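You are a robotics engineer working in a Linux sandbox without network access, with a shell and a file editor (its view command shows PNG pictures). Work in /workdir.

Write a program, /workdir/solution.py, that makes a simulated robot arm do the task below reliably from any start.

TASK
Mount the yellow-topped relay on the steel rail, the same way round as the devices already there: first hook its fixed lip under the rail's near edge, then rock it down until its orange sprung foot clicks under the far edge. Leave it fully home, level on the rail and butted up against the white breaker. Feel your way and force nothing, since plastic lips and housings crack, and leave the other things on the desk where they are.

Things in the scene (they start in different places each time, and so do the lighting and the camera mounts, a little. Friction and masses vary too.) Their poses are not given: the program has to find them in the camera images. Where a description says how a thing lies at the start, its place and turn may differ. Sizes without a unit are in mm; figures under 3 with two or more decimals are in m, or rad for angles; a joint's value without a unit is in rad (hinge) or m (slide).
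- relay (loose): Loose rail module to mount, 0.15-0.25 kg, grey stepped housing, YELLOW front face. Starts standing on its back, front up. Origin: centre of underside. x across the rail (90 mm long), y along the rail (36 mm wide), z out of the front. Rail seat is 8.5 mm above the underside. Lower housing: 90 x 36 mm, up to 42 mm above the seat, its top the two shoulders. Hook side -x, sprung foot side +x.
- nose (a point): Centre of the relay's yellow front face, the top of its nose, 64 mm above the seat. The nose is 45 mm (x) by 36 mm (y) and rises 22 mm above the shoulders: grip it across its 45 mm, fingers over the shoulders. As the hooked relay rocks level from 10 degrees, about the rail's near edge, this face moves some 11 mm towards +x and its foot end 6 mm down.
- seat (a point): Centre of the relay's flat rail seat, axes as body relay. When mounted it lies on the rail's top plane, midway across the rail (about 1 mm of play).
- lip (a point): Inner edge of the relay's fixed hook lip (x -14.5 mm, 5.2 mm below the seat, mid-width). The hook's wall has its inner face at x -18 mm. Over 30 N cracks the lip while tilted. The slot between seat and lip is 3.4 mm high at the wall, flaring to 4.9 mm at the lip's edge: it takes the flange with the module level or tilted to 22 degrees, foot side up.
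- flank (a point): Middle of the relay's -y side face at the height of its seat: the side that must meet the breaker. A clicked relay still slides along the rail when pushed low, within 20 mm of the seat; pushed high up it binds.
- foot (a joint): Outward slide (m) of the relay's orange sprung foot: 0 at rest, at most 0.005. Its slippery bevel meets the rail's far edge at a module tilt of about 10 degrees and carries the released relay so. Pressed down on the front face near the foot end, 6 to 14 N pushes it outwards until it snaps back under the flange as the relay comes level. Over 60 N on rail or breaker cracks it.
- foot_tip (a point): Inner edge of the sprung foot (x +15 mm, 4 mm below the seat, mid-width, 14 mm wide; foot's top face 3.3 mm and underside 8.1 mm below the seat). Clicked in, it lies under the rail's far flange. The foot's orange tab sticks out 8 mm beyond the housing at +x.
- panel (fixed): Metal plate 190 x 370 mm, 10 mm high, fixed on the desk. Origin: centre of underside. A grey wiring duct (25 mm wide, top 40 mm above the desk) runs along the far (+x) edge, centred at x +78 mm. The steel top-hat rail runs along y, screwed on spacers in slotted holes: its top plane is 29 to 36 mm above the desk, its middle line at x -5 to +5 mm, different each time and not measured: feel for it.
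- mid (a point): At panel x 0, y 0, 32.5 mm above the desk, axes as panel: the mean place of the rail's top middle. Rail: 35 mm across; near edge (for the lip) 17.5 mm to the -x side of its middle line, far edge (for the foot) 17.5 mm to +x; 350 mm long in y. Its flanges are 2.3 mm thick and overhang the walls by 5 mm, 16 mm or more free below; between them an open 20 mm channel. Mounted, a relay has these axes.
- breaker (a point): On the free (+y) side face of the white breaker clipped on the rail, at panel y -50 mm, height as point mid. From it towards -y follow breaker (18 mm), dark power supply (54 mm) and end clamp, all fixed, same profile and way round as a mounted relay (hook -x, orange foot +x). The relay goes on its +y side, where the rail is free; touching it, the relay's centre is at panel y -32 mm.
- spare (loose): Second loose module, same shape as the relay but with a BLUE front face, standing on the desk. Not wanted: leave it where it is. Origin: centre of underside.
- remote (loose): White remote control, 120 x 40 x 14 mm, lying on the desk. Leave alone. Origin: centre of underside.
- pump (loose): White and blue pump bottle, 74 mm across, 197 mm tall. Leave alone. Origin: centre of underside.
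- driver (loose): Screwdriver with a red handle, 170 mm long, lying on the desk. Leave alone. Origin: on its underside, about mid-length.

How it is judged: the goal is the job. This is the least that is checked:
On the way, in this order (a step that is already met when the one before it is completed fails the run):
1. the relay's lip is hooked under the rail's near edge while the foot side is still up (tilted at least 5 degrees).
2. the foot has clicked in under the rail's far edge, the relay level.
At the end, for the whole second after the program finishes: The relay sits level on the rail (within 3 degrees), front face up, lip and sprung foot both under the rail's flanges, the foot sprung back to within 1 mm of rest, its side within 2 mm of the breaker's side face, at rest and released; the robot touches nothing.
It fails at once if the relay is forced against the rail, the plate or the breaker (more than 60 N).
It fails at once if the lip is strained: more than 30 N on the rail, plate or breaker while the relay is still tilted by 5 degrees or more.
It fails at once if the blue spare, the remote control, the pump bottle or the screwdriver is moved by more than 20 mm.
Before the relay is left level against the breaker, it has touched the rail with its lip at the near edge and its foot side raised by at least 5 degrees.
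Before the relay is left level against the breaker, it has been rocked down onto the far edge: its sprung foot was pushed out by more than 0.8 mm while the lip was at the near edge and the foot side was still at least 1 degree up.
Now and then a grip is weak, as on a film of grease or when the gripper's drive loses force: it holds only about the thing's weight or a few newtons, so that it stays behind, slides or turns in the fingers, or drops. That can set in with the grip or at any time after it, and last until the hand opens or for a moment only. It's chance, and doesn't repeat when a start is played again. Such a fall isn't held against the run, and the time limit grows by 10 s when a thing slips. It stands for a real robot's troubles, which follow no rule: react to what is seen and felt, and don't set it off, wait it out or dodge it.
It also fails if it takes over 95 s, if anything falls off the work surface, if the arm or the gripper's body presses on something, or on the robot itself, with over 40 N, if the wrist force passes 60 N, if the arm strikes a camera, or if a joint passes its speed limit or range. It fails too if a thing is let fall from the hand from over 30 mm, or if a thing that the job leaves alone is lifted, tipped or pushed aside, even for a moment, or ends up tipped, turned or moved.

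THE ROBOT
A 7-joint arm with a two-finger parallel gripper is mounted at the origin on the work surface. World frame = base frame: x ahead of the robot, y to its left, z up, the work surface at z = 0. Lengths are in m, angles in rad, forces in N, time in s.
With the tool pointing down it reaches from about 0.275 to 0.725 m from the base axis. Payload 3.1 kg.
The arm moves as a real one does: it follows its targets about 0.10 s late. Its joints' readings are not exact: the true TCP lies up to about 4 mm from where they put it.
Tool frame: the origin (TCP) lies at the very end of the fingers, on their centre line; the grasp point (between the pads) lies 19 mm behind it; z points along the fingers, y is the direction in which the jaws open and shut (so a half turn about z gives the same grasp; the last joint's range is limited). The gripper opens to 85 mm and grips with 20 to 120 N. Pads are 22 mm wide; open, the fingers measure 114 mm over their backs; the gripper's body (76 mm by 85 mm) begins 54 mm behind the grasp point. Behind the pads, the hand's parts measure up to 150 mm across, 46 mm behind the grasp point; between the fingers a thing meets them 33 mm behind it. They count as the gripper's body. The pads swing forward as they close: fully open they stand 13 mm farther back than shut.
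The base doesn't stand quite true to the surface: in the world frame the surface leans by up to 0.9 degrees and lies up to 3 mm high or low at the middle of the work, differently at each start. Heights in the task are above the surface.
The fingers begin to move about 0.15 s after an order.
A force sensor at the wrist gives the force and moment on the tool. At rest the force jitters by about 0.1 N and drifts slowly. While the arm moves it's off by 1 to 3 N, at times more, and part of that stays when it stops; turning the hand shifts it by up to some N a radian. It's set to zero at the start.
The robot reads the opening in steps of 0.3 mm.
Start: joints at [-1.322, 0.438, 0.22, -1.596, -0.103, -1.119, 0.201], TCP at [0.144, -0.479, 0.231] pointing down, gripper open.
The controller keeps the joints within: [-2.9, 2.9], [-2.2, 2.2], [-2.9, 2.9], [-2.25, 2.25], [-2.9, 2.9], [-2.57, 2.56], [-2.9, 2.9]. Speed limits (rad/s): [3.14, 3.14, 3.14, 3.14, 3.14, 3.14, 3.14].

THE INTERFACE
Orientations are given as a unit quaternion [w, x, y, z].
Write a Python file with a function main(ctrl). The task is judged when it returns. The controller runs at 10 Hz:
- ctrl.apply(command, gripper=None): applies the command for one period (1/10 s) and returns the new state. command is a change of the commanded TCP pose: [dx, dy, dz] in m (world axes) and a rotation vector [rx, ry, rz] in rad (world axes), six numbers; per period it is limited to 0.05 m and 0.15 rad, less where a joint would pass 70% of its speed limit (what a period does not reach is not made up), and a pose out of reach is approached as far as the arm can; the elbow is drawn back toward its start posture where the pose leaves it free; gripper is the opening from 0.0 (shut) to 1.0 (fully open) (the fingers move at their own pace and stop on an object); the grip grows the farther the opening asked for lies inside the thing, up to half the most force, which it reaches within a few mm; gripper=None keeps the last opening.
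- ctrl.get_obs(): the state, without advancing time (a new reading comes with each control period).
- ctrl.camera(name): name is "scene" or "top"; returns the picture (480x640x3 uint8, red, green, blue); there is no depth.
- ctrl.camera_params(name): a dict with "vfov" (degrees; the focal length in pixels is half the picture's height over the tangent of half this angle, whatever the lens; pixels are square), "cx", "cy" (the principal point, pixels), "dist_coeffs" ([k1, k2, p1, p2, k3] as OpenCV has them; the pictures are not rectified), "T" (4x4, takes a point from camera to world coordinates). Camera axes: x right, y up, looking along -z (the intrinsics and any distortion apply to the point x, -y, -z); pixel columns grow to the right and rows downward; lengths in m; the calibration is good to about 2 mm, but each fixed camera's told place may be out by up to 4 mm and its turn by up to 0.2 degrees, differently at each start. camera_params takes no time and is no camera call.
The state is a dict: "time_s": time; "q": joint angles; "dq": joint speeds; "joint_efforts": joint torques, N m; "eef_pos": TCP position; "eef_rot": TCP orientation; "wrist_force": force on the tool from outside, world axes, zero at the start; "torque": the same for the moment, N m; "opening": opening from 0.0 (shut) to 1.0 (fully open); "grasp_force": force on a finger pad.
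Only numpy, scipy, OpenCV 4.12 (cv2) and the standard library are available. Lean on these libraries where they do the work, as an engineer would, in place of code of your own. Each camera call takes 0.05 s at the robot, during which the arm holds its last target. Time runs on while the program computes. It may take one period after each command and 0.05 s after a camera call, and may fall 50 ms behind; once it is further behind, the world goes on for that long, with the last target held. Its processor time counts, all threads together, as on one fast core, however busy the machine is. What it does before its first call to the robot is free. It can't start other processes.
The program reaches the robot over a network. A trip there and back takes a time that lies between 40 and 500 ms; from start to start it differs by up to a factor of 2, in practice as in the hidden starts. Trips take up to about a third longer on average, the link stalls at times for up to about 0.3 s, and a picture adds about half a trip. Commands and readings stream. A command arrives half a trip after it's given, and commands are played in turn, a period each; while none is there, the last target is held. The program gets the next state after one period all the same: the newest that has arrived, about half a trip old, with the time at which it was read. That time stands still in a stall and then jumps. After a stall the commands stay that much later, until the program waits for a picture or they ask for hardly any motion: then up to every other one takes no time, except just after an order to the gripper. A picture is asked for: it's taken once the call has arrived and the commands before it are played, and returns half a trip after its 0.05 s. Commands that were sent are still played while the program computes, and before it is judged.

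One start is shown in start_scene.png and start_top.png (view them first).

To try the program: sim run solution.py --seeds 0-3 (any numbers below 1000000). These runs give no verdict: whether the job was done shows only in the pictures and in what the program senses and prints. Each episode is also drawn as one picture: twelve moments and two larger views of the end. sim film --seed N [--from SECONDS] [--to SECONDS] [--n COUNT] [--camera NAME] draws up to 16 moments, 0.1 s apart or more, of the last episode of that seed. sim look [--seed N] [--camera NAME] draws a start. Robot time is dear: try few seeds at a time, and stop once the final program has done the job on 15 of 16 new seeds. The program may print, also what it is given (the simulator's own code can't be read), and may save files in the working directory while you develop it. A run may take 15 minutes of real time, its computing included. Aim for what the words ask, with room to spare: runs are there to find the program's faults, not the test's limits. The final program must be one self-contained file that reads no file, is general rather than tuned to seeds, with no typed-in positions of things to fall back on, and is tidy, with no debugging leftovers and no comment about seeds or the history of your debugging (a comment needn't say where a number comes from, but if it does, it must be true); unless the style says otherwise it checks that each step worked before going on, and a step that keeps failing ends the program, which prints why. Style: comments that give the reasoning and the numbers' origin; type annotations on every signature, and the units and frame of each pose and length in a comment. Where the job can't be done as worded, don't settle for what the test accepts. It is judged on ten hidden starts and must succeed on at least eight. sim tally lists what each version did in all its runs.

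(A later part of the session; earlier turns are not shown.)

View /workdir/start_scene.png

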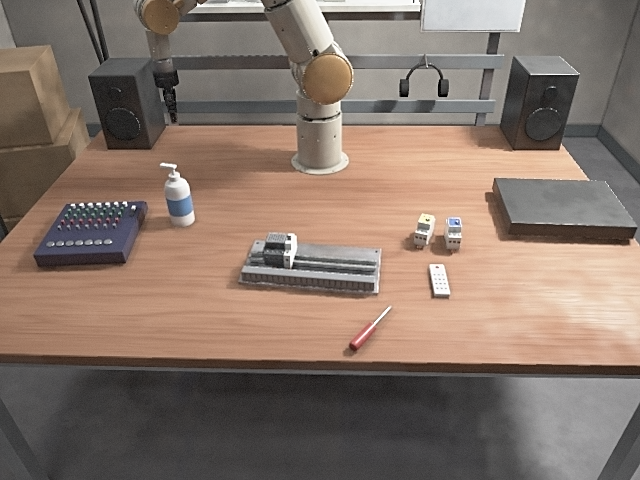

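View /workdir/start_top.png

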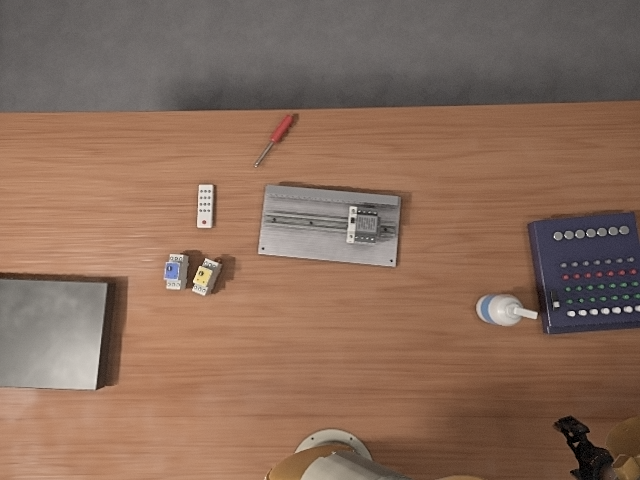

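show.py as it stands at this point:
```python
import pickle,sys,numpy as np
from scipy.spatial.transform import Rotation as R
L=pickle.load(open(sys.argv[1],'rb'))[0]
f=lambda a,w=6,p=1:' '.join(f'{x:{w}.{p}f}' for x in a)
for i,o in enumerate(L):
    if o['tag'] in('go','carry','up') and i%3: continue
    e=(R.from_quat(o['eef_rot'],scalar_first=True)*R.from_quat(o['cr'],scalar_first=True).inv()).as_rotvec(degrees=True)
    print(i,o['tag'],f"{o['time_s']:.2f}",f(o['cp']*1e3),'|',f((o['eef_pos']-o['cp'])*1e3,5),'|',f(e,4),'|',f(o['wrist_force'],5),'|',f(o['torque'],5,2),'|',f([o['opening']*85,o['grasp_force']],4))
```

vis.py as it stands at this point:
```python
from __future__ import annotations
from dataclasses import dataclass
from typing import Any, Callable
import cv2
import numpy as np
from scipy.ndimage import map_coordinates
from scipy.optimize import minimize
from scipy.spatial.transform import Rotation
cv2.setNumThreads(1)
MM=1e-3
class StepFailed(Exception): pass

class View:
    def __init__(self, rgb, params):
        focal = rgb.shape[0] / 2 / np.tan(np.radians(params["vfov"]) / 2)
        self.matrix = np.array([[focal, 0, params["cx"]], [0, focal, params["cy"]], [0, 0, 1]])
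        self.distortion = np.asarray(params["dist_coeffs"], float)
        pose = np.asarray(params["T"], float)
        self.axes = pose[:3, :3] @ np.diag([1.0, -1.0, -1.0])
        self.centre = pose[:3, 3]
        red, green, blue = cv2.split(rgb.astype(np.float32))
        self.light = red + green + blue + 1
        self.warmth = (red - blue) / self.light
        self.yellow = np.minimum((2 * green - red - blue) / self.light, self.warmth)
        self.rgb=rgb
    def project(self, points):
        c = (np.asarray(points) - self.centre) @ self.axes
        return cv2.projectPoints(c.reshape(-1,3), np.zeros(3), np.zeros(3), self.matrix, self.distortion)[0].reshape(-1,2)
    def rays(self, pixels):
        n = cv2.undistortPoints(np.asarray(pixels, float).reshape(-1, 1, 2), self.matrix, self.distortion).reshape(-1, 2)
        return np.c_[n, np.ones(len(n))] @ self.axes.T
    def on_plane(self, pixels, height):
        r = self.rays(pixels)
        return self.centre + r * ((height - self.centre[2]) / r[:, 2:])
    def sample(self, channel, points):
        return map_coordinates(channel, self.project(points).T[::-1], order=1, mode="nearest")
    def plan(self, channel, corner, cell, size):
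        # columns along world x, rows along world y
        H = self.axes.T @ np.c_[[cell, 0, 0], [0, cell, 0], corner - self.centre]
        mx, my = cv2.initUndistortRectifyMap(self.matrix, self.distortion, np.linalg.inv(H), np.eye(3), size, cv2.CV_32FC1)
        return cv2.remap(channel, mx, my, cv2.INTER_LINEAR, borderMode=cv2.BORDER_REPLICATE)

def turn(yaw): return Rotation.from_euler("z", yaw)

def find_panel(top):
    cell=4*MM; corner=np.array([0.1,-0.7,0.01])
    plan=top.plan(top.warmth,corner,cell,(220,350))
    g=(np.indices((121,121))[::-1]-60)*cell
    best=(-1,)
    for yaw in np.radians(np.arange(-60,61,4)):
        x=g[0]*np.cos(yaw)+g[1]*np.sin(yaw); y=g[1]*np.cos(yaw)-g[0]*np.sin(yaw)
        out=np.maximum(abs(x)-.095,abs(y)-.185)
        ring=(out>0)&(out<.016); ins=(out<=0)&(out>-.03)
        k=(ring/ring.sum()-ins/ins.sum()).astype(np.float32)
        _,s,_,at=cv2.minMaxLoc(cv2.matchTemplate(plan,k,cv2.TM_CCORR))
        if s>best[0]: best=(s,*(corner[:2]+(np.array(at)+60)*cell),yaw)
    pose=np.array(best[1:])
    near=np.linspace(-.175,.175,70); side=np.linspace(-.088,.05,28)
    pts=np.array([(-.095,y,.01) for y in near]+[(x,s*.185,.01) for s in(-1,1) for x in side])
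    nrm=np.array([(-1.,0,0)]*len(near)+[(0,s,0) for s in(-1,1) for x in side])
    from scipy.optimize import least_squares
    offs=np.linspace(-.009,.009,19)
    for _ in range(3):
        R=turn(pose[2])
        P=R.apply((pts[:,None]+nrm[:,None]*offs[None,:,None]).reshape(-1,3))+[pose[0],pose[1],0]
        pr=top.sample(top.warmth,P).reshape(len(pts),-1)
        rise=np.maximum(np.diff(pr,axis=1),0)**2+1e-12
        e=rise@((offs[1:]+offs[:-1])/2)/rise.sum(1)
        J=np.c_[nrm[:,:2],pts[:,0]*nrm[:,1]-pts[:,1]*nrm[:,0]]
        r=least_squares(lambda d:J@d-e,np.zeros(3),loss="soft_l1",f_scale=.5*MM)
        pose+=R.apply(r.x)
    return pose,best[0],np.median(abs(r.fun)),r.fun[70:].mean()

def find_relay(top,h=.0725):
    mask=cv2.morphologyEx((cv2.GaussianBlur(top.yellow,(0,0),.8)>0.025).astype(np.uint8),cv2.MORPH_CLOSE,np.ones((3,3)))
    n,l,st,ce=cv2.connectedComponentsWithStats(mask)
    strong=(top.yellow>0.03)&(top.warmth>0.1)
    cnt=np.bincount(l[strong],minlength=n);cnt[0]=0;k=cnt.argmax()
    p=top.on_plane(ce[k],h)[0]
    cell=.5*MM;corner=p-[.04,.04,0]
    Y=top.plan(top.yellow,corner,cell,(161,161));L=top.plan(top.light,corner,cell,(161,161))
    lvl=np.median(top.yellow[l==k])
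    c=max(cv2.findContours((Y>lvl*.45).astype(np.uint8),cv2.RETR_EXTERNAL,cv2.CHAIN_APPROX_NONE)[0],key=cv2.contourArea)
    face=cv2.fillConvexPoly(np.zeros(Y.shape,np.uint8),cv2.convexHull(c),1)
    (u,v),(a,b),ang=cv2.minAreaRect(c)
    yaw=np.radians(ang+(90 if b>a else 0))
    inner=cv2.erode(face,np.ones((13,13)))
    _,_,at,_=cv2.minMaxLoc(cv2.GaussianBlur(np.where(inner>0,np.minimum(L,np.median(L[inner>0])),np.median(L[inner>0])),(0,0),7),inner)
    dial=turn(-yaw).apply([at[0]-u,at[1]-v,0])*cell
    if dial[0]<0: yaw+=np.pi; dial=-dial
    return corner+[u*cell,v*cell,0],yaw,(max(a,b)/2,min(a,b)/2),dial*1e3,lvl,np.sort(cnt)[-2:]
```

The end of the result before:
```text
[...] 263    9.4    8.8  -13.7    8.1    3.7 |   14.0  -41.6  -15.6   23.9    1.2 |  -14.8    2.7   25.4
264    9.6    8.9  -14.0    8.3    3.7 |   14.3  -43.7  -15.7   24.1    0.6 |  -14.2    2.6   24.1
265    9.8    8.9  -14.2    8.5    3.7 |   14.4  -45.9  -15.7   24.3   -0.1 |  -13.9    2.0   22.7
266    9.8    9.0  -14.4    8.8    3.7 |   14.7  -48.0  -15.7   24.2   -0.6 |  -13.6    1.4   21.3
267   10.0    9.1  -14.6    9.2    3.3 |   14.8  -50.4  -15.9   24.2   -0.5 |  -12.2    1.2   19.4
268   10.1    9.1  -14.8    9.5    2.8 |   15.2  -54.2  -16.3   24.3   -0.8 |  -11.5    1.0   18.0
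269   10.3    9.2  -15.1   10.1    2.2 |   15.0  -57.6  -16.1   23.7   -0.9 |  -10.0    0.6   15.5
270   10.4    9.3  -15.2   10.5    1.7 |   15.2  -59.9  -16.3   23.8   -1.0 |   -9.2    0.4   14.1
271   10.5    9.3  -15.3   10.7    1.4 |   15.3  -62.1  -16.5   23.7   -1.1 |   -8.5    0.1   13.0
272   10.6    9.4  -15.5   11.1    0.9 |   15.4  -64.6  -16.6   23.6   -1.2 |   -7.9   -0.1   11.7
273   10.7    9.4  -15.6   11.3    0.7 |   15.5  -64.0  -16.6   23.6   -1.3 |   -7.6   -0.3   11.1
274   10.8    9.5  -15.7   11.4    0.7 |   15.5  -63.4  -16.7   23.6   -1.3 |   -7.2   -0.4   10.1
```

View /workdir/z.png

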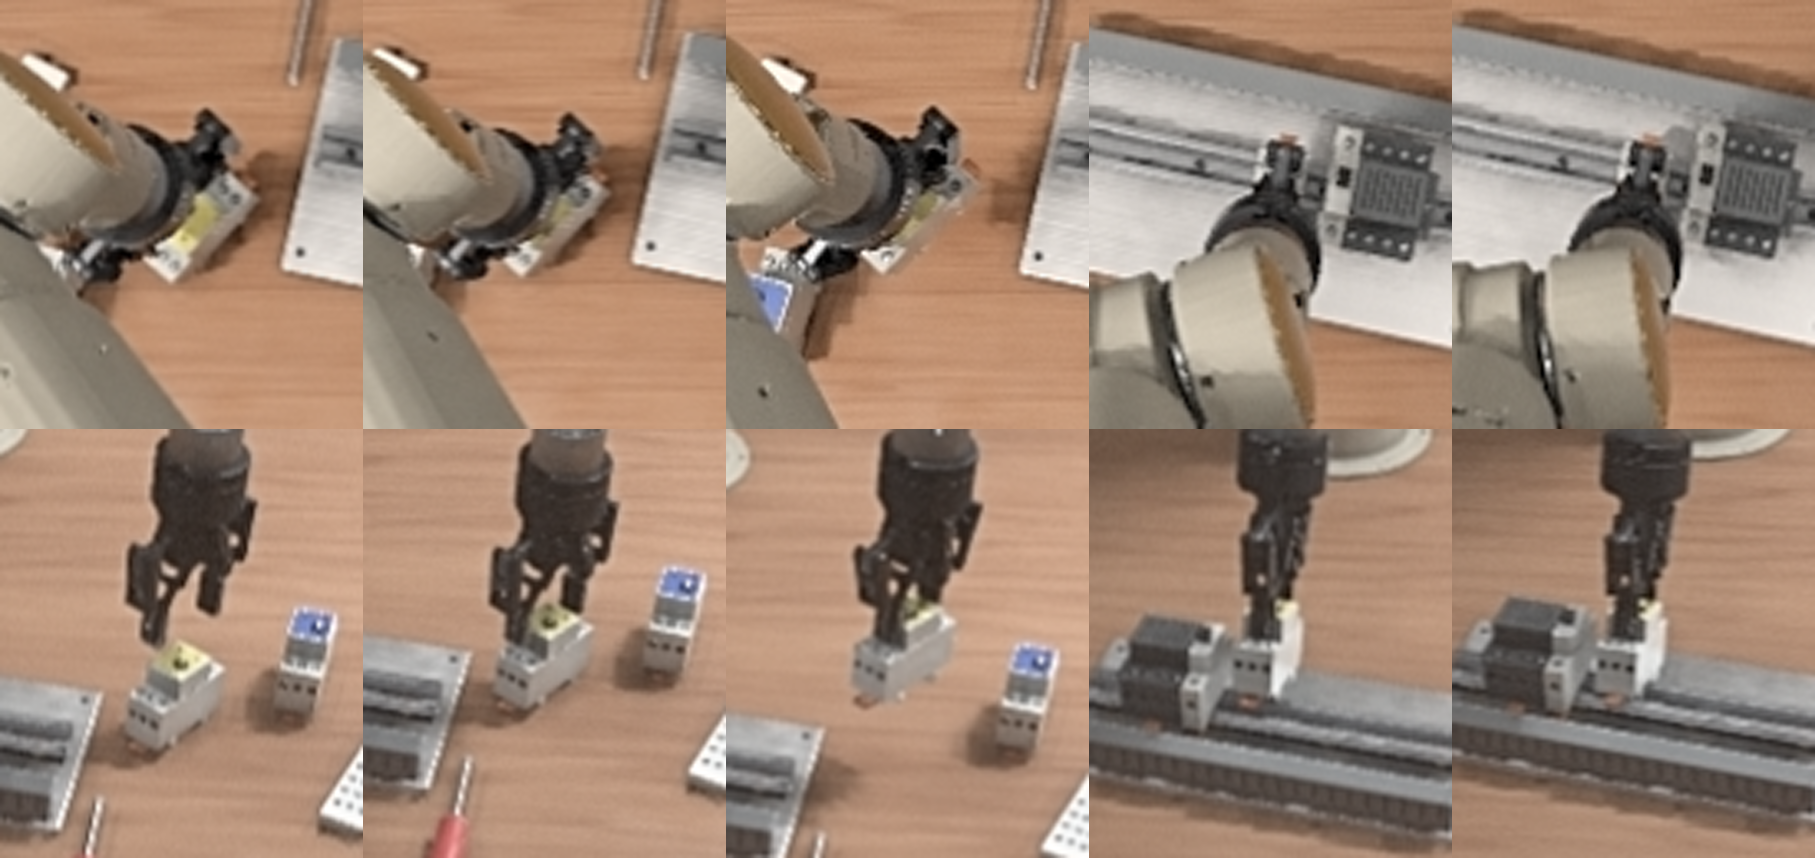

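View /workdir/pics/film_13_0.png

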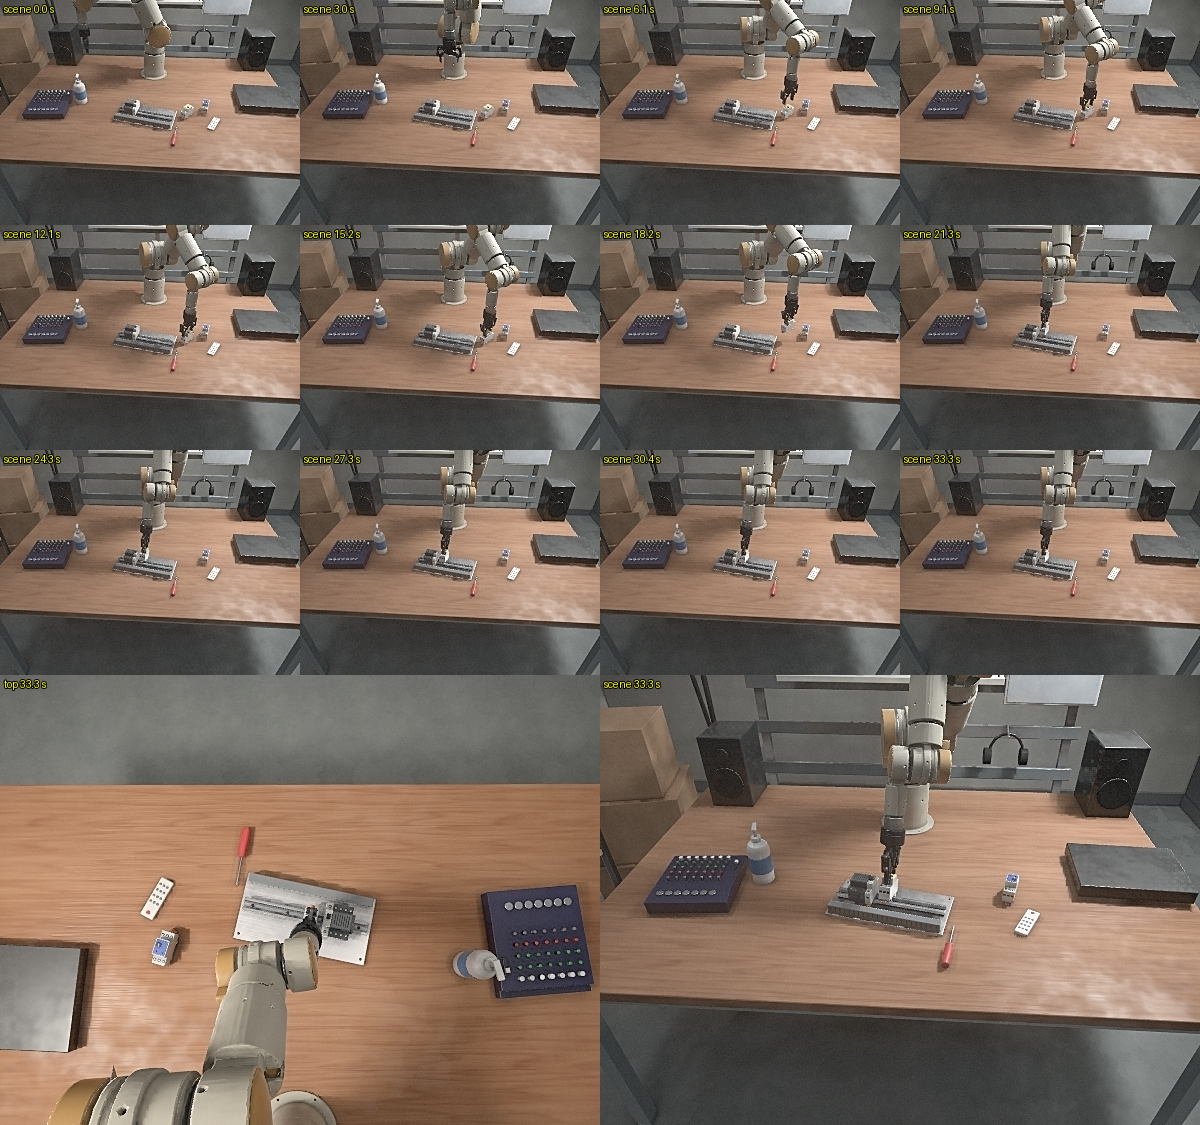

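```bash
cd /workdir; cat > t2.py <<'E'
from vis import *
import pickle
np.set_printoptions(precision=1,suppress=True,linewidth=200)
def blob(v,ch,p,r):
    u=v.project(p)[0];x,y=np.round(u).astype(int);w=cv2.GaussianBlur(ch,(0,0),.8)[y-r:y+r+1,x-r:x+r+1];w=w-max(np.median(w),0)
    W=np.maximum(w-w.max()*.4,0);m=cv2.moments(W);return np.array([x-r+m['m10']/m['m00'],y-r+m['m01']/m['m00']]),w.max()
def tri(vs,us):
    A=[np.eye(3)-np.outer(d,d)/(d@d) for d in (v.rays(u)[0] for v,u in zip(vs,us))]
    p=np.linalg.solve(sum(A),sum(a@v.centre for a,v in zip(A,vs)));return p,A[0]@(p-vs[0].centre)*2
for i in range(12):
    d=pickle.load(open(f'data/s{i}.pkl','rb'));t=View(d['top'],d['top_p']);s=View(d['scene'],d['scene_p']);q=find_relay(t)[0]
    u,m=blob(s,s.yellow,q,14);p,e=tri([t,s],[t.project(q)[0],u]);print(i,(p-q)*1e3,e*1e3,m)
L,P,C=pickle.load(open('data/p1.pkl','rb'))
for p in P[2:]:
    o=L[p['i']];R=Rotation.from_quat(o['eef_rot'],scalar_first=True);g=o['eef_pos']+R.apply([0,.049,.044])
    vs=[View(p[n],C[n]) for n in('top','scene')];b=[blob(v,(v.rgb[...,0]*1.-v.rgb[...,1])/v.light,g,6) for v in vs]
    q,e=tri(vs,[x[0] for x in b]);print((q-g)*1e3,e*1e3,[x[1] for x in b],(vs[0].on_plane(b[0][0],g[2])-g)*1e3)
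E
python3 t2.py
```

```text
0 [-1.4 -2.2 14.3] [-0.   1.9  0.4] 0.14397871
1 [-0.1 -3.5 -1.7] [-0.1 -7.4 -1.6] 0.059171364
2 [-0.1  0.8  3.4] [0.1 3.2 0.8] 0.094289586
3 [ 0.6  3.5 -4.3] [0.1 4.7 1.1] 0.15738623
4 [-0.6 -0.   6.6] [-0.1  1.9  0.3] 0.06509579
5 [ 0.2 -1.8  5.5] [ 0.  -1.9 -0.3] 0.1336604
6 [ 0.2 -1.1  2.9] [-0.  -0.4 -0.1] 0.07146119
7 [-0.1  0.9  2.8] [0.  3.  0.7] 0.13168351
8 [-0.5  0.1 -5.5] [-0.  -2.3 -0.5] 0.12616505
9 [-0.1 -0.1  3.1] [0.1 1.7 0.6] 0.064789206
10 [0.  1.4 1.4] [-0.   3.3  0.7] 0.09726254
11 [-0.  -1.3 -4.6] [ 0.2 -3.5 -0.4] 0.108266406
[ 3.4 -5.9  9.1] [-0.1  4.3  0.8] [np.float64(0.0730047389624947), np.float64(0.030306239737710294)] [[ 4.6 -6.4  0. ]]
[-1.6 -0.7  6.8] [ 0.  -0.2  0. ] [np.float64(0.0794740248594957), np.float64(0.065355697143223)] [[-0.7 -0.8  0. ]]
[-2.5 -1.1  6.8] [ 0.  -0.2  0. ] [np.float64(0.07078577513166809), np.float64(0.039823605395949854)] [[-1.6 -1.2  0. ]]
```

```bash
cd /workdir; cat > solution.py <<'E'
from __future__ import annotations

from collections import deque
from dataclasses import dataclass
from typing import Any

import cv2
import numpy as np
from scipy.ndimage import map_coordinates
from scipy.optimize import least_squares
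from scipy.spatial.transform import Rotation

cv2.setNumThreads(1)
MM = 1e-3
PERIOD = 0.1
X, Y, Z = np.eye(3)

SEAT_HEIGHT = 8.5 * MM
SHOULDER = 42 * MM
NOSE = np.array([45, 36, 64]) * MM
TAB = np.array([49, 0, -4]) * MM
HOOK_CORNER = np.array([-17.3, 0, 0]) * MM
PLATE = np.array([95, 185, 10]) * MM
RAIL_HEIGHT = 32.5 * MM
RAIL_HALF = 17.5 * MM
HOME_Y = -32 * MM
MOUNT_GAP = 7 * MM
TILT = np.radians(19)


class StepFailed(Exception):
    pass


def turn(axis, angle):
    return Rotation.from_rotvec(axis * angle)


class View:
    def __init__(self, rgb, params):
        focal = rgb.shape[0] / 2 / np.tan(np.radians(params["vfov"]) / 2)
        self.matrix = np.array([[focal, 0, params["cx"]], [0, focal, params["cy"]], [0, 0, 1]])
        self.distortion = np.asarray(params["dist_coeffs"], float)
        pose = np.asarray(params["T"], float)
        self.axes = pose[:3, :3] @ np.diag([1.0, -1.0, -1.0])
        self.centre = pose[:3, 3]
        red, green, blue = cv2.split(rgb.astype(np.float32))
        self.light = red + green + blue + 1
        self.warmth = (red - blue) / self.light
        self.orange = (red - green) / self.light
        self.yellow = np.minimum((2 * green - red - blue) / self.light, self.warmth)
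    def project(self, points):
        c = (np.asarray(points) - self.centre) @ self.axes
        return cv2.projectPoints(c.reshape(-1,3), np.zeros(3), np.zeros(3), self.matrix, self.distortion)[0].reshape(-1,2)
    def ray(self, pixel):
        n = cv2.undistortPoints(np.asarray(pixel, float).reshape(1, 1, 2), self.matrix, self.distortion).ravel()
        return self.axes @ np.r_[n, 1]
    def on_plane(self, pixel, height):
        r = self.ray(pixel)
        return self.centre + r * (height - self.centre[2]) / r[2]
    def sample(self, channel, points):
        return map_coordinates(channel, self.project(points).T[::-1], order=1, mode="nearest")
    def plan(self, channel, corner, cell, size):
        H = self.axes.T @ np.c_[[cell, 0, 0], [0, cell, 0], corner - self.centre]
        mx, my = cv2.initUndistortRectifyMap(self.matrix, self.distortion, np.linalg.inv(H), np.eye(3), size, cv2.CV_32FC1)
        return cv2.remap(channel, mx, my, cv2.INTER_LINEAR, borderMode=cv2.BORDER_REPLICATE)
    def spot(self, channel, near, radius, contrast):
        at = np.round(self.project(near)[0])
        patch = cv2.GaussianBlur(cv2.getRectSubPix(channel, (2 * radius + 1,) * 2, tuple(at)), (0, 0), 0.8)
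        patch -= np.median(patch)
        print('spot',patch.max())
        if patch.max() < contrast:
            return None
        m = cv2.moments(np.maximum(patch - 0.5 * patch.max(), 0))
        return at - radius + np.array([m["m10"], m["m01"]]) / m["m00"]
#VIS

DOWN = turn(X, np.pi)
def wrist_turn(pos, rot):
    return (turn(Z, -np.arctan2(pos[1], pos[0])) * rot * DOWN.inv()).as_rotvec()


class Arm:
    def __init__(self, ctrl):
        self.ctrl = ctrl
        self.obs = ctrl.get_obs()
        self.recent = deque([self.obs], maxlen=4)
        self.fresh = True
        self.holding = False
        self.sync()
        self.tag = ''

    def sync(self):
        self.pos = self.tcp
        self.rot = Rotation.from_quat(self.obs["eef_rot"], scalar_first=True)

    @property
    def tcp(self): return np.array(self.obs["eef_pos"])
    @property
    def force(self): return np.array(self.obs["wrist_force"])

    def step(self, pos=None, rot=None, opening=None):
        pos = self.pos if pos is None else pos
        rot = self.rot if rot is None else rot
        obs = self.ctrl.apply(np.r_[pos - self.pos, (rot * self.rot.inv()).as_rotvec()], None if opening is None else opening / .085)
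        self.fresh = obs["time_s"] > self.obs["time_s"] + PERIOD / 2
        self.obs, self.pos, self.rot = obs, pos, rot
        if self.fresh:
            self.recent.append(obs)
        if self.holding and obs["opening"] * .085 < 38 * MM:
            self.holding = False
            raise StepFailed("the relay slipped out of the fingers")

    def move(self, pos, rot=None, speed=0.3):
        rot = self.rot if rot is None else rot
        start, end = (np.r_[np.hypot(*p[:2]), np.arctan2(p[1], p[0]), p[2], wrist_turn(p, r)] for p, r in ((self.pos, self.rot), (pos, rot)))
        span = end - start
        length = np.linalg.norm(span[:3] * [1, max(start[0], end[0]), 1])
        angle = max(np.linalg.norm(span[3:] + span[1] * Z), np.linalg.norm(span[3:]) * .7)
        count = int(np.ceil(max(1.5 * length / speed, 1.5 * angle / 1.3, np.sqrt(6 * (length + .3 * angle) / 1.5), .2) / PERIOD))
        for t in np.arange(1, count + 1) / count:
            radius, bearing, height, *wrist = start + span * t * t * (3 - 2 * t)
            base = turn(Z, bearing)
            self.step(base.apply([radius, 0, height]), base * Rotation.from_rotvec(wrist) * DOWN)

    def settle(self, least=5):
        for count in range(1, 20):
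            self.step()
            if count >= least and self.fresh and np.ptp([o["eef_pos"] for o in self.recent][1:], axis=0).max() < 0.3 * MM:
                break

    def mean_force(self):
        return np.mean([o["wrist_force"] for o in self.recent], axis=0)

    def fingers(self, opening):
        self.step(opening=opening)
        before = self.obs["opening"]
        for _ in range(15):
            self.step()
            now = self.obs["opening"]
            if abs(now * .085 - opening) < 1 * MM or (abs(now - before) > .02 and abs(now - self.recent[-2]["opening"]) < .005):
                break

    def touch(self, direction, reach, speed, zero, force=4.0):
        start = self.pos
        while (self.pos - start) @ direction < reach:
            felt = self.force - zero
            against = -felt @ direction
            if against > force:
                return self.tcp
            if np.linalg.norm(felt) > force + 12:
                raise StepFailed("side force")
            pace = speed * (0.5 if against > force / 2 else 1) * self.fresh
            self.step(self.pos + direction * pace * PERIOD)
        raise StepFailed("no contact")

    def look(self, name):
        return View(self.ctrl.camera(name), self.ctrl.camera_params(name))


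def run(arm):
    top = arm.look("top")
    P = find_panel(top)[0]; nose, yaw = find_relay(top)[:2]
    axes = turn(Z, P[2]); origin = np.r_[P[:2], 0]
    park = np.r_[arm.pos[:2], .28]; park_rot = arm.rot
    grip = min((turn(Z, s * np.pi / 2) * DOWN for s in (-1, 1)), key=lambda g: np.linalg.norm(wrist_turn(nose, turn(Z, yaw) * g)))
    arm.tag = 'go'
    arm.step(opening=66 * MM)
    arm.move(park)
    arm.move(np.r_[nose[:2], .25], turn(Z, yaw) * grip, .65)
    arm.move(nose + 15 * MM * Z)
    arm.settle(7); arm.sync()
    arm.tag = 'down'
    arm.move(nose - 16 * MM * Z, turn(Z, yaw) * grip, .08); arm.settle()
    arm.tag = 'shoulder'
    hit = arm.touch(-Z, 26 * MM, 3.5 * MM, arm.mean_force(), 3)
    desk = hit[2] + 6.5 * MM - SHOULDER - SEAT_HEIGHT
    print('desk', desk)
    arm.tag = 'back'
    arm.step(hit + 5 * MM * Z); arm.settle(6)
    arm.tag = 'grip'
    arm.fingers(30 * MM); arm.holding = True
    held = np.array([0, 0, SHOULDER - 1.5 * MM])
    arm.tag = 'lift'
    arm.move(arm.pos + 85 * MM * Z, speed=.15)
    tilted = axes * turn(Y, -TILT)
    edge = origin + axes.apply([-RAIL_HALF, HOME_Y + MOUNT_GAP, RAIL_HEIGHT])
    seat = edge + tilted.apply(2 * MM * X)
    hover = seat + axes.apply([0, 15 * MM, 28 * MM])
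    tcp = hover + tilted.apply(held) + desk * Z
    arm.tag = 'carry'
    arm.move(np.r_[tcp[:2], arm.pos[2]], axes * grip)
    arm.move(tcp, tilted * grip, .04); arm.settle()
    tab = hover + tilted.apply(TAB)
    top = arm.look("top"); arm.look("scene")
    px = top.spot(top.orange, tab, 8, .02)
    if px is None: raise StepFailed("tab")
    miss = top.on_plane(px, tab[2]) - tab - (arm.tcp - arm.pos) * [1, 1, 0]
    print('miss', miss)
    shift = desk * Z - miss
    arm.tag = 'lower'
    arm.move(seat + tilted.apply(held) + shift + 10 * MM * Z, speed=.04); arm.settle()
    zero = arm.mean_force()
    arm.tag = 'rail'
    hit = arm.touch(-Z, 22 * MM, 1.6 * MM, zero, 3)
    print('rail', hit - (seat + tilted.apply(held) + shift))
    arm.tag = 'ease'
    arm.step(hit + .4 * MM * Z); arm.settle(8)
    arm.tag = 'hook'
    hit = arm.touch(tilted.apply(X), 26 * MM, 2.2 * MM, zero, 4)
    pivot = hit + tilted.apply(HOOK_CORNER - held)
    print('pivot', axes.inv().apply(pivot - shift - edge))
    arm.tag = 'ease'
    arm.step(hit); arm.settle()
    arm.tag = 'rock'
    for tilt in np.linspace(TILT, 0, 60):
        felt = axes.inv().apply(arm.force - zero)
        if np.linalg.norm(felt) > 28: raise StepFailed('jam')
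        pivot = pivot + axes.apply([.12 * (felt[0] + 1), 0, .05 * (felt[2] - np.clip(felt[2], 2, 12))]) * MM * PERIOD
        pose = axes * turn(Y, -tilt)
        arm.step(pivot + pose.apply(held - HOOK_CORNER), pose * grip)
    arm.settle()
    arm.tag = 'press'
    hit = arm.touch(-Z, 4 * MM, 1 * MM, zero, 18)
    arm.settle()
    arm.tag = 'ease'
    arm.step(hit); arm.settle()
    arm.tag = 'open'
    arm.holding = False
    arm.fingers(56 * MM)
    seat = hit - held
    arm.tag = 'go'
    arm.move(hit + 30 * MM * Z)
    lean = axes * turn(X, -np.radians(20))
    start = seat + axes.apply([0, (18 + 12 + 7) * MM, -2 * MM])
    arm.move(start + axes.apply([0, 25 * MM, 70 * MM]), lean * grip)
    arm.move(start, speed=.1); arm.settle()
    arm.look("top"); arm.look("scene")
    arm.tag = 'push'
    hit = arm.touch(-axes.apply(Y), 28 * MM, 3 * MM, arm.mean_force(), 12)
    print('push', axes.inv().apply(hit - shift - origin), axes.inv().apply(hit - seat))
    arm.settle()
    arm.tag = 'go'
    arm.move(start)
    arm.move(np.r_[start[:2], .28] + axes.apply(.03 * Y))
    arm.move(park, park_rot, .6)
    top = arm.look("top"); arm.look("scene")
    r = find_relay(top, seat[2] - desk + NOSE[2])
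    print('final', axes.inv().apply(r[0] - origin), axes.inv().apply(seat - shift - origin), np.degrees(r[1] - P[2]))


def main(ctrl):
    try:
        run(Arm(ctrl))
    except StepFailed as e:
        print("FAILED", e)
E
python3 - <<'E'
s=open('solution.py').read();v=open('vis.py').read()
v=v[v.index('def find_panel'):].replace('turn(','turn(Z,').replace('top.on_plane(ce[k],h)[0]','top.on_plane(ce[k],h)')
open('solution.py','w').write(s.replace('#VIS',v))
E
cat > logtail.py <<'E'

import pickle as _pk, sys as _sys
_LOG=[];_PICS=[]
_main=main
class _C:
    def __init__(s,c): s.c=c
    def __getattr__(s,n): return getattr(s.c,n)
    def camera(s,n):
        im=s.c.camera(n);_PICS.append((n,len(_LOG),im));return im
_step=Arm.step
def _st(s,*a,**k):
    try: _step(s,*a,**k)
    finally:
        names=[]
        try:
            f=_sys._getframe(1)
            while f and len(names)<2: names.append(f.f_code.co_name);f=f.f_back
        except Exception: pass
        _LOG.append(dict(s.obs,cp=s.pos,cr=s.rot.as_quat(scalar_first=True),tag=getattr(s,'tag',None) or '.'.join(names[::-1])))
Arm.step=_st
def main(ctrl):
    np.set_printoptions(precision=4,suppress=True)
    try: _main(_C(ctrl))
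    finally:
        C={n:ctrl.camera_params(n) for n in('top','scene')}
        fn="data/log_%08x.pkl"%(int(abs(np.array(C["top"]["T"])).sum()*1e8)&0xffffffff)
        _pk.dump((_LOG,_PICS,C),open(fn,'wb'));print("SAVED",fn)
E
cat > go.sh <<'E'
cat solution.py logtail.py > dev.py; sim run dev.py --seeds $1 > run.log
awk '/^seed [0-9]+:/{s=$2;sub(":","",s)} /SAVED/{system("mv "$2" data/L"s".pkl")}' run.log; grep -v -E "SAVED|printed:" run.log | sed 's/(forces smoothed.*limit)//'
E
cat > show.py <<'E'
import pickle,sys,re,numpy as np
from scipy.spatial.transform import Rotation as R
import vis
L,P,C=pickle.load(open(f'data/L{sys.argv[1]}.pkl','rb'))
p=vis.find_panel(vis.View(P[0][2],C['top']))[0];A=vis.turn(p[2]).inv();O=np.r_[p[:2],0]
f=lambda a,p=1:' '.join(f'{x:.{p}f}' for x in a)
k=int(sys.argv[3]) if len(sys.argv)>3 else 1
t0,t1=map(float,sys.argv[4:6]) if len(sys.argv)>4 else (0,999)
for i,o in enumerate(L):
    if not re.search(sys.argv[2],o['tag']) or i%k or not t0<=o['time_s']<=t1: continue
    r=A*R.from_quat(o['eef_rot'],scalar_first=True);z=r.apply([0,0,1]);zc=(A*R.from_quat(o['cr'],scalar_first=True)).apply([0,0,1])
    print(o['tag'],f"{o['time_s']:.1f}",f(A.apply(o['eef_pos']-O)*1e3),'|e',f(A.apply(o['cp']-o['eef_pos'])*1e3),'|t',f(np.degrees(np.arcsin([zc[0],z[0],z[1]]))),'|F',f(A.apply(o['wrist_force'])),'|T',f(A.apply(o['torque']),2),'|',f([o['opening']*85,o['grasp_force']]))
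E
bash go.sh 0; python3 show.py 0 'rail|shoulder|lower' 4; python3 show.py 0 'back|grip|ease|hook|rock|press|open|push'
```

```text
seed 0: ran (66.44 s)
  peaks : {'wrist_N': 37.5, 'joint_speed': 0.32}
    desk 0.004928340685751091
    spot 0.09851697
    miss [-0.0004 -0.0033  0.    ]
    rail [0.0001 0.     0.0006]
    pivot [ 0.0031 -0.0001  0.0018]
    push [ 0.0038 -0.0095  0.0317] [ 0.0001  0.0156 -0.0022]
    final [ 0.0057 -0.0317  0.0979] [ 0.0037 -0.0252  0.0339] 358.68657256034766
seed 0 drawn, picture: /workdir/pics/film_14_0.png
1 run
shoulder 7.2 -73.4 250.2 56.5 |e -0.1 -0.0 -0.4 |t 0.0 0.0 0.0 |F -1.1 -0.9 -0.3 |T -0.03 0.05 0.01 | 66.0 0.0
shoulder 7.6 -73.5 250.2 55.8 |e -0.0 -0.1 -1.1 |t 0.0 -0.0 0.0 |F -0.7 -0.9 -0.1 |T -0.02 0.05 0.02 | 66.0 0.0
shoulder 8.0 -73.5 250.2 54.5 |e -0.0 -0.1 -1.1 |t 0.0 -0.0 0.0 |F -0.8 -1.1 -0.1 |T -0.02 0.02 0.00 | 66.0 0.0
shoulder 8.4 -73.5 250.2 53.1 |e -0.0 -0.1 -1.1 |t 0.0 -0.0 0.0 |F -0.8 -1.3 -0.1 |T -0.02 0.04 0.01 | 66.0 0.0
shoulder 8.8 -73.5 250.2 51.7 |e -0.0 -0.1 -1.1 |t 0.0 -0.0 0.0 |F -0.6 -1.1 -0.1 |T -0.03 0.03 0.02 | 66.0 0.0
shoulder 9.2 -73.5 250.2 50.2 |e -0.0 -0.1 -1.1 |t 0.0 -0.0 0.0 |F -0.9 -1.3 0.2 |T -0.03 0.04 0.01 | 66.0 0.0
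shoulder 9.6 -73.5 250.3 49.0 |e -0.1 -0.1 -1.3 |t 0.0 0.0 0.0 |F -1.4 -1.3 2.5 |T 0.01 0.25 0.04 | 66.0 1.2
lower 17.5 -28.7 -9.9 104.3 |e -0.1 -1.6 -2.2 |t 19.0 19.0 0.0 |F -0.4 -1.4 -2.3 |T -0.02 0.50 -0.00 | 43.6 62.5
lower 17.9 -29.3 -11.9 99.9 |e 0.3 -6.8 -8.9 |t 19.0 18.9 -0.0 |F -0.4 -0.8 -2.0 |T -0.02 0.46 0.00 | 43.6 62.5
lower 18.4 -28.6 -19.1 89.1 |e -0.5 -2.6 -2.7 |t 19.0 19.0 0.0 |F -0.4 -1.5 -2.6 |T -0.06 0.51 0.00 | 43.6 62.5
lower 18.8 -30.2 -23.2 85.8 |e 1.1 1.5 0.6 |t 19.0 18.9 -0.0 |F -0.5 -1.3 -2.5 |T -0.01 0.52 0.02 | 43.6 62.5
lower 19.1 -28.4 -22.5 86.5 |e -0.7 0.8 -0.1 |t 19.0 19.1 0.0 |F -0.6 -1.5 -2.6 |T -0.01 0.49 0.02 | 43.6 62.5
lower 19.6 -29.0 -21.7 86.4 |e -0.1 -0.1 0.0 |t 19.0 19.0 0.0 |F -0.6 -1.4 -2.9 |T -0.03 0.51 0.00 | 43.6 62.5
rail 19.9 -29.0 -21.6 86.2 |e -0.1 -0.1 -0.5 |t 19.0 19.0 0.0 |F -0.6 -1.4 -2.4 |T -0.03 0.50 0.01 | 43.6 62.5
rail 20.4 -29.1 -21.7 85.6 |e -0.0 -0.1 -0.5 |t 19.0 19.0 0.0 |F -0.4 -1.2 -2.6 |T -0.03 0.49 -0.00 | 43.6 62.5
rail 20.8 -29.1 -21.7 84.9 |e -0.0 -0.1 -0.5 |t 19.0 19.0 0.0 |F -0.3 -1.3 -2.5 |T -0.02 0.50 0.00 | 43.6 62.5
rail 21.1 -29.1 -21.7 84.3 |e -0.0 -0.0 -0.5 |t 19.0 19.0 0.0 |F -0.3 -1.1 -2.6 |T -0.03 0.51 0.01 | 43.6 62.5
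rail 21.6 -29.2 -21.7 83.6 |e 0.1 -0.0 -0.4 |t 19.0 19.0 0.0 |F -0.9 -1.0 -2.5 |T 0.00 0.50 -0.00 | 43.6 62.5
rail 21.9 -29.3 -21.8 82.9 |e 0.2 0.0 -0.4 |t 19.0 19.0 -0.0 |F -0.5 -1.3 -2.5 |T -0.04 0.51 0.01 | 43.6 62.5
rail 22.4 -29.5 -21.8 82.2 |e 0.4 0.1 -0.3 |t 19.0 18.9 -0.0 |F -0.6 -0.9 -2.5 |T -0.03 0.52 0.00 | 43.6 62.5
rail 22.8 -29.7 -21.9 81.5 |e 0.6 0.2 -0.3 |t 19.0 18.9 -0.0 |F -0.4 -1.1 -2.6 |T -0.03 0.51 0.00 | 43.6 62.5
rail 23.1 -29.1 -21.7 81.1 |e 0.0 -0.0 -0.5 |t 19.0 19.0 0.0 |F -0.4 -1.2 -2.6 |T -0.03 0.49 0.00 | 43.6 62.5
rail 23.6 -29.1 -21.7 80.5 |e -0.0 -0.0 -0.5 |t 19.0 19.0 0.0 |F -0.5 -1.2 -2.3 |T -0.01 0.51 -0.01 | 43.6 62.5
rail 23.9 -29.1 -21.7 79.8 |e -0.0 -0.1 -0.5 |t 19.0 19.0 0.0 |F -0.3 -1.3 -2.6 |T -0.03 0.51 -0.00 | 43.6 62.5
rail 24.4 -29.1 -21.7 79.2 |e -0.0 -0.1 -0.5 |t 19.0 19.0 0.0 |F -0.3 -1.3 -2.6 |T -0.03 0.50 0.00 | 43.6 62.5
rail 24.7 -29.1 -21.7 78.6 |e -0.0 -0.1 -0.5 |t 19.0 19.0 0.0 |F -0.7 -1.6 -2.4 |T -0.01 0.51 -0.01 | 43.6 62.5
rail 25.1 -29.1 -21.7 77.9 |e -0.0 -0.1 -0.5 |t 19.0 19.0 0.0 |F -0.5 -1.5 -2.4 |T -0.03 0.51 0.01 | 43.6 62.5
rail 25.6 -29.1 -21.7 77.3 |e -0.0 -0.1 -0.5 |t 19.0 19.0 0.0 |F -0.5 -1.6 -2.5 |T -0.03 0.50 -0.00 | 43.6 62.5
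back 9.8 -73.4 250.4 48.9 |e -0.0 -0.1 5.1 |t 0.0 0.0 0.0 |F -3.7 -2.0 10.9 |T 0.03 0.96 0.09 | 66.0 5.4
back 9.9 -73.4 250.5 48.8 |e -0.1 -0.1 5.1 |t 0.0 0.0 0.0 |F -4.5 -2.1 14.0 |T 0.04 1.26 0.10 | 66.0 7.0
back 10.0 -73.4 250.5 48.8 |e -0.1 -0.2 5.1 |t 0.0 0.0 0.0 |F -4.8 -2.7 14.0 |T -0.02 1.26 0.11 | 66.0 7.2
back 10.1 -73.3 250.8 49.0 |e -0.1 -0.5 4.9 |t 0.0 -0.0 0.1 |F -1.0 -2.5 3.0 |T -0.24 0.18 0.03 | 66.0 1.4
back 10.2 -74.1 250.9 49.6 |e 0.7 -0.5 4.3 |t 0.0 -0.2 0.1 |F -0.8 -0.8 0.1 |T -0.01 0.03 0.01 | 66.0 0.0
back 10.3 -74.2 250.5 50.7 |e 0.7 -0.1 3.2 |t 0.0 -0.2 0.0 |F -0.9 -1.6 -0.1 |T -0.05 0.03 -0.00 | 66.0 0.0
back 10.4 -73.7 250.5 52.1 |e 0.3 -0.2 1.8 |t 0.0 -0.1 0.0 |F -0.7 -1.2 0.1 |T -0.03 0.03 0.00 | 66.0 0.0
back 10.5 -73.5 250.5 53.0 |e 0.1 -0.2 0.9 |t 0.0 -0.0 0.0 |F -0.6 -1.1 0.0 |T -0.01 0.05 0.01 | 66.0 0.0
back 10.6 -73.5 250.5 53.4 |e 0.0 -0.2 0.5 |t 0.0 -0.0 0.0 |F -1.0 -1.1 -0.1 |T -0.01 0.04 0.03 | 66.0 0.0
back 10.7 -73.5 250.5 53.6 |e -0.0 -0.1 0.3 |t 0.0 -0.0 0.0 |F -0.8 -1.0 -0.0 |T -0.01 0.03 0.02 | 66.0 0.0
back 10.8 -73.4 250.4 53.8 |e -0.0 -0.1 0.2 |t 0.0 -0.0 0.0 |F -0.8 -1.0 -0.1 |T -0.02 0.03 0.02 | 66.0 0.0
back 10.9 -73.4 250.4 53.9 |e -0.1 -0.1 0.0 |t 0.0 0.0 0.0 |F -0.8 -1.0 -0.1 |T -0.01 0.05 0.02 | 66.0 0.0
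grip 11.0 -73.4 250.4 54.0 |e -0.1 -0.1 -0.1 |t 0.0 0.0 0.0 |F -0.7 -1.3 -0.1 |T -0.03 0.04 0.01 | 66.0 0.0
grip 11.1 -73.3 250.5 54.1 |e -0.1 -0.1 -0.2 |t 0.0 0.0 0.0 |F -1.0 -1.0 -0.3 |T -0.01 0.04 0.01 | 66.0 0.0
grip 11.2 -73.3 250.5 54.2 |e -0.2 -0.2 -0.3 |t 0.0 0.0 0.0 |F -1.1 -1.2 -0.4 |T -0.03 0.04 0.01 | 66.0 0.0
grip 11.3 -73.2 250.5 54.3 |e -0.2 -0.2 -0.4 |t 0.0 0.0 0.0 |F -0.9 -1.1 -0.3 |T -0.03 0.03 0.02 | 65.5 0.0
grip 11.4 -73.3 250.7 54.5 |e -0.1 -0.4 -0.5 |t 0.0 0.0 0.1 |F -1.6 -0.8 0.2 |T 0.09 0.18 0.00 | 50.5 0.4
grip 11.5 -72.8 251.0 55.1 |e -0.7 -0.7 -1.2 |t 0.0 0.1 0.1 |F -0.8 -1.8 -1.8 |T -0.11 0.07 0.02 | 43.6 62.5
grip 11.6 -72.8 250.7 54.9 |e -0.7 -0.4 -1.0 |t 0.0 0.1 0.1 |F -0.6 -1.0 1.7 |T 0.04 0.08 -0.00 | 43.6 63.0
ease 25.9 -29.0 -21.7 76.9 |e -0.0 0.0 0.5 |t 19.0 19.0 0.0 |F -3.7 -0.6 4.9 |T 0.10 0.68 0.04 | 43.6 63.3
ease 26.0 -29.0 -21.7 76.9 |e -0.0 0.0 0.5 |t 19.0 19.0 0.0 |F -5.2 -0.6 8.2 |T 0.16 0.77 0.06 | 43.6 63.7
ease 26.1 -29.0 -21.7 76.8 |e -0.0 0.0 0.5 |t 19.0 19.0 0.0 |F -5.6 -0.6 8.7 |T 0.19 0.84 0.07 | 43.6 63.9
ease 26.2 -28.9 -21.7 76.9 |e -0.1 0.0 0.5 |t 19.0 19.0 0.0 |F -6.0 -0.4 7.8 |T 0.16 1.05 0.06 | 43.6 63.9
ease 26.3 -28.9 -21.7 76.9 |e -0.1 0.0 0.5 |t 19.0 19.0 0.0 |F -6.2 -0.8 7.0 |T 0.14 1.10 0.05 | 43.6 63.8
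ease 26.4 -28.9 -21.7 76.9 |e -0.1 0.0 0.5 |t 19.0 19.0 0.0 |F -6.1 -0.7 6.5 |T 0.12 1.10 0.05 | 43.6 63.7
ease 26.6 -28.9 -21.7 76.9 |e -0.1 0.0 0.5 |t 19.0 19.0 0.0 |F -5.9 -1.0 5.9 |T 0.10 1.13 0.05 | 43.6 63.7
ease 26.6 -28.9 -21.7 76.9 |e -0.1 0.0 0.5 |t 19.0 19.0 0.0 |F -5.8 -1.0 5.7 |T 0.09 1.15 0.03 | 43.6 63.6
ease 26.8 -28.8 -21.7 76.9 |e -0.2 0.0 0.4 |t 19.0 19.0 0.0 |F -4.8 -1.3 4.6 |T -0.01 0.99 0.01 | 43.6 63.5
hook 26.9 -28.7 -21.7 77.0 |e -0.0 0.0 0.5 |t 19.0 19.0 0.0 |F -5.3 -1.3 4.4 |T -0.02 1.06 0.00 | 43.6 63.5
hook 26.9 -28.5 -21.7 77.1 |e -0.1 -0.0 0.4 |t 19.0 19.1 0.0 |F -4.0 -1.6 3.4 |T -0.09 0.90 -0.03 | 43.6 63.4
hook 26.9 -28.5 -21.7 77.1 |e 0.1 -0.0 0.5 |t 19.0 19.1 0.0 |F -4.0 -1.6 3.4 |T -0.09 0.90 -0.03 | 43.6 63.4
hook 27.1 -28.3 -21.6 77.2 |e -0.2 -0.1 0.3 |t 19.0 19.1 0.0 |F -2.4 -1.9 1.4 |T -0.17 0.68 -0.04 | 43.6 63.2
hook 27.2 -28.3 -21.6 77.2 |e -0.0 -0.1 0.4 |t 19.0 19.1 0.0 |F -1.7 -2.0 0.7 |T -0.15 0.58 -0.04 | 43.6 63.0
hook 27.4 -28.3 -21.6 77.2 |e 0.2 -0.1 0.5 |t 19.0 19.0 0.0 |F -0.9 -2.1 0.1 |T -0.14 0.43 -0.03 | 43.6 62.8
hook 27.4 -28.3 -21.5 77.3 |e 0.4 -0.2 0.5 |t 19.0 19.0 0.0 |F -1.1 -2.0 -0.5 |T -0.16 0.48 -0.05 | 43.6 62.8
hook 27.6 -28.3 -21.5 77.3 |e 0.6 -0.2 0.6 |t 19.0 19.0 0.0 |F -0.8 -1.8 -0.6 |T -0.12 0.42 -0.03 | 43.6 62.8
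hook 27.6 -28.3 -21.4 77.3 |e 0.8 -0.3 0.6 |t 19.0 19.0 0.0 |F -0.7 -1.7 -1.1 |T -0.11 0.48 -0.02 | 43.6 62.7
hook 27.8 -28.3 -21.4 77.3 |e 1.0 -0.3 0.7 |t 19.0 19.0 0.0 |F -1.0 -1.7 -1.6 |T -0.07 0.55 -0.01 | 43.6 62.7
hook 27.8 -28.1 -21.3 77.4 |e 1.0 -0.4 0.6 |t 19.0 19.0 0.0 |F -0.9 -1.4 -2.1 |T -0.03 0.53 0.01 | 43.6 62.7
hook 27.9 -27.8 -21.2 77.6 |e 1.0 -0.5 0.6 |t 19.0 19.0 0.0 |F -0.4 -1.5 -2.3 |T -0.03 0.51 -0.00 | 43.6 62.6
hook 28.1 -27.6 -21.1 77.7 |e 1.0 -0.6 0.5 |t 19.0 19.0 0.0 |F -0.7 -1.4 -2.3 |T -0.03 0.51 -0.00 | 43.6 62.6
hook 28.1 -27.4 -21.0 77.8 |e 1.0 -0.7 0.5 |t 19.0 19.0 0.0 |F -0.4 -1.4 -2.9 |T -0.03 0.51 0.00 | 43.6 62.6
hook 28.2 -27.2 -20.9 77.9 |e 1.0 -0.8 0.4 |t 19.0 19.0 0.0 |F -0.6 -1.4 -2.7 |T -0.03 0.52 0.00 | 43.6 62.6
hook 28.4 -27.0 -20.9 78.0 |e 1.0 -0.8 0.4 |t 19.0 19.0 0.0 |F -0.6 -1.5 -2.6 |T -0.03 0.50 0.00 | 43.6 62.6
hook 28.4 -26.8 -20.8 78.1 |e 1.0 -0.9 0.3 |t 19.0 19.0 0.0 |F -0.7 -1.2 -2.5 |T -0.03 0.51 0.00 | 43.6 62.6
hook 28.5 -26.6 -20.8 78.2 |e 1.0 -0.9 0.3 |t 19.0 19.0 0.0 |F -0.3 -1.2 -2.8 |T 0.01 0.51 0.02 | 43.6 62.6
hook 28.6 -26.3 -21.6 78.4 |e 0.9 -0.1 0.3 |t 19.0 19.0 -0.0 |F -0.1 -1.4 -2.5 |T -0.03 0.49 0.01 | 43.6 62.6
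hook 28.8 -26.0 -22.0 78.5 |e 0.9 0.3 0.2 |t 19.0 19.0 -0.0 |F -0.7 -1.3 -2.6 |T -0.03 0.49 -0.00 | 43.6 62.6
hook 28.9 -25.8 -22.3 78.6 |e 0.8 0.6 0.2 |t 19.0 19.0 -0.0 |F -0.4 -1.1 -2.6 |T -0.01 0.52 0.00 | 43.6 62.6
hook 28.9 -25.6 -22.3 78.6 |e 0.8 0.6 0.2 |t 19.0 19.0 -0.0 |F -0.4 -1.2 -2.6 |T -0.04 0.51 0.00 | 43.6 62.6
hook 29.1 -25.4 -21.8 78.6 |e 0.9 0.1 0.3 |t 19.0 19.0 0.0 |F -0.8 -1.1 -2.5 |T -0.01 0.51 0.02 | 43.6 62.6
hook 29.1 -25.2 -21.7 78.7 |e 0.9 0.0 0.3 |t 19.0 19.0 0.0 |F -0.4 -1.4 -2.6 |T -0.04 0.51 -0.00 | 43.6 62.6
hook 29.2 -25.0 -21.7 78.7 |e 0.9 -0.0 0.3 |t 19.0 19.0 0.0 |F -0.6 -1.4 -2.6 |T -0.03 0.51 -0.01 | 43.6 62.6
hook 29.4 -24.8 -21.6 78.8 |e 0.9 -0.1 0.3 |t 19.0 19.0 0.0 |F -0.5 -1.2 -2.1 |T -0.02 0.51 -0.01 | 43.6 62.6
hook 29.4 -24.5 -21.6 78.9 |e 0.8 -0.1 0.3 |t 19.0 19.0 0.0 |F -0.7 -1.2 -2.7 |T -0.04 0.50 0.00 | 43.6 62.6
hook 29.6 -24.3 -21.6 79.0 |e 0.8 -0.1 0.2 |t 19.0 19.0 0.0 |F -0.6 -1.2 -2.8 |T -0.03 0.51 0.01 | 43.6 62.6
hook 29.6 -24.0 -21.6 79.1 |e 0.7 -0.1 0.2 |t 19.0 19.0 0.0 |F -0.5 -1.2 -3.1 |T -0.03 0.51 -0.00 | 43.6 62.6
hook 29.8 -23.8 -21.6 79.2 |e 0.7 -0.1 0.2 |t 19.0 19.0 0.0 |F -0.4 -1.0 -2.7 |T -0.02 0.50 0.00 | 43.6 62.6
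hook 29.9 -23.6 -21.6 79.3 |e 0.7 -0.1 0.2 |t 19.0 19.0 0.0 |F -0.3 -0.9 -2.9 |T -0.02 0.50 -0.00 | 43.6 62.6
hook 29.9 -23.4 -21.6 79.4 |e 0.7 -0.1 0.2 |t 19.0 19.0 0.0 |F -0.6 -1.1 -2.8 |T -0.02 0.51 0.01 | 43.6 62.6
hook 30.1 -23.1 -21.6 79.5 |e 0.7 -0.1 0.1 |t 19.0 19.0 0.0 |F -0.5 -1.0 -2.7 |T -0.04 0.50 0.01 | 43.6 62.6
hook 30.1 -22.9 -21.6 79.6 |e 0.7 -0.1 0.1 |t 19.0 19.0 0.0 |F -0.7 -1.5 -2.4 |T -0.02 0.51 0.00 | 43.6 62.6
hook 30.1 -22.9 -21.6 79.6 |e 0.9 -0.1 0.2 |t 19.0 19.0 0.0 |F -0.7 -1.5 -2.4 |T -0.02 0.51 0.00 | 43.6 62.6
hook 30.3 -22.5 -21.6 79.7 |e 0.5 -0.1 0.0 |t 19.0 19.0 0.0 |F -0.4 -1.2 -2.6 |T -0.03 0.50 0.00 | 43.6 62.6
hook 30.4 -22.3 -21.6 79.8 |e 0.5 -0.1 0.0 |t 19.0 19.0 0.0 |F -0.4 -1.3 -2.6 |T -0.03 0.51 0.00 | 43.6 62.6
hook 30.5 -22.3 -21.6 79.8 |e 0.6 -0.1 0.1 |t 19.0 19.0 0.0 |F -0.4 -1.3 -2.5 |T -0.03 0.52 0.00 | 43.6 62.6
hook 30.6 -21.8 -21.6 80.0 |e 0.4 -0.1 -0.0 |t 19.0 19.0 0.0 |F -0.3 -1.1 -2.5 |T -0.02 0.50 0.01 | 43.6 62.6
hook 30.8 -21.9 -21.6 80.0 |e 0.6 -0.1 0.1 |t 19.0 19.0 0.0 |F -0.7 -1.2 -2.5 |T -0.01 0.51 0.01 | 43.6 62.6
hook 30.9 -21.7 -21.6 80.0 |e 0.7 -0.1 0.1 |t 19.0 19.0 0.0 |F -0.3 -1.1 -2.5 |T -0.03 0.51 0.00 | 43.6 62.6
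hook 30.9 -21.4 -21.6 80.1 |e 0.6 -0.1 0.1 |t 19.0 19.0 0.0 |F -0.7 -1.4 -2.1 |T -0.02 0.51 0.01 | 43.6 62.6
hook 31.1 -21.2 -21.6 80.2 |e 0.6 -0.1 0.0 |t 19.0 19.0 0.0 |F -0.7 -1.2 -2.7 |T -0.03 0.49 -0.00 | 43.6 62.6
hook 31.1 -21.0 -21.6 80.3 |e 0.7 -0.1 0.0 |t 19.0 19.0 0.0 |F -0.5 -1.2 -2.5 |T -0.03 0.51 0.01 | 43.6 62.6
hook 31.2 -20.8 -21.6 80.4 |e 0.6 -0.1 0.0 |t 19.0 19.0 0.0 |F -0.3 -1.2 -2.9 |T -0.03 0.50 0.01 | 43.6 62.6
hook 31.4 -20.6 -21.6 80.5 |e 0.6 -0.1 0.0 |t 19.0 19.0 0.0 |F -0.5 -1.3 -2.6 |T -0.03 0.51 -0.00 | 43.6 62.6
hook 31.4 -20.4 -21.6 80.5 |e 0.6 -0.1 0.0 |t 19.0 19.0 0.0 |F -0.3 -1.4 -2.4 |T -0.02 0.51 -0.00 | 43.6 62.6
hook 31.5 -20.2 -21.6 80.6 |e 0.6 -0.1 0.0 |t 19.0 19.0 0.0 |F -0.5 -1.2 -2.2 |T -0.03 0.51 -0.00 | 43.6 62.6
hook 31.6 -20.0 -21.6 80.7 |e 0.6 -0.1 -0.0 |t 19.0 19.0 0.0 |F -0.5 -1.5 -2.6 |T -0.04 0.52 0.00 | 43.6 62.6
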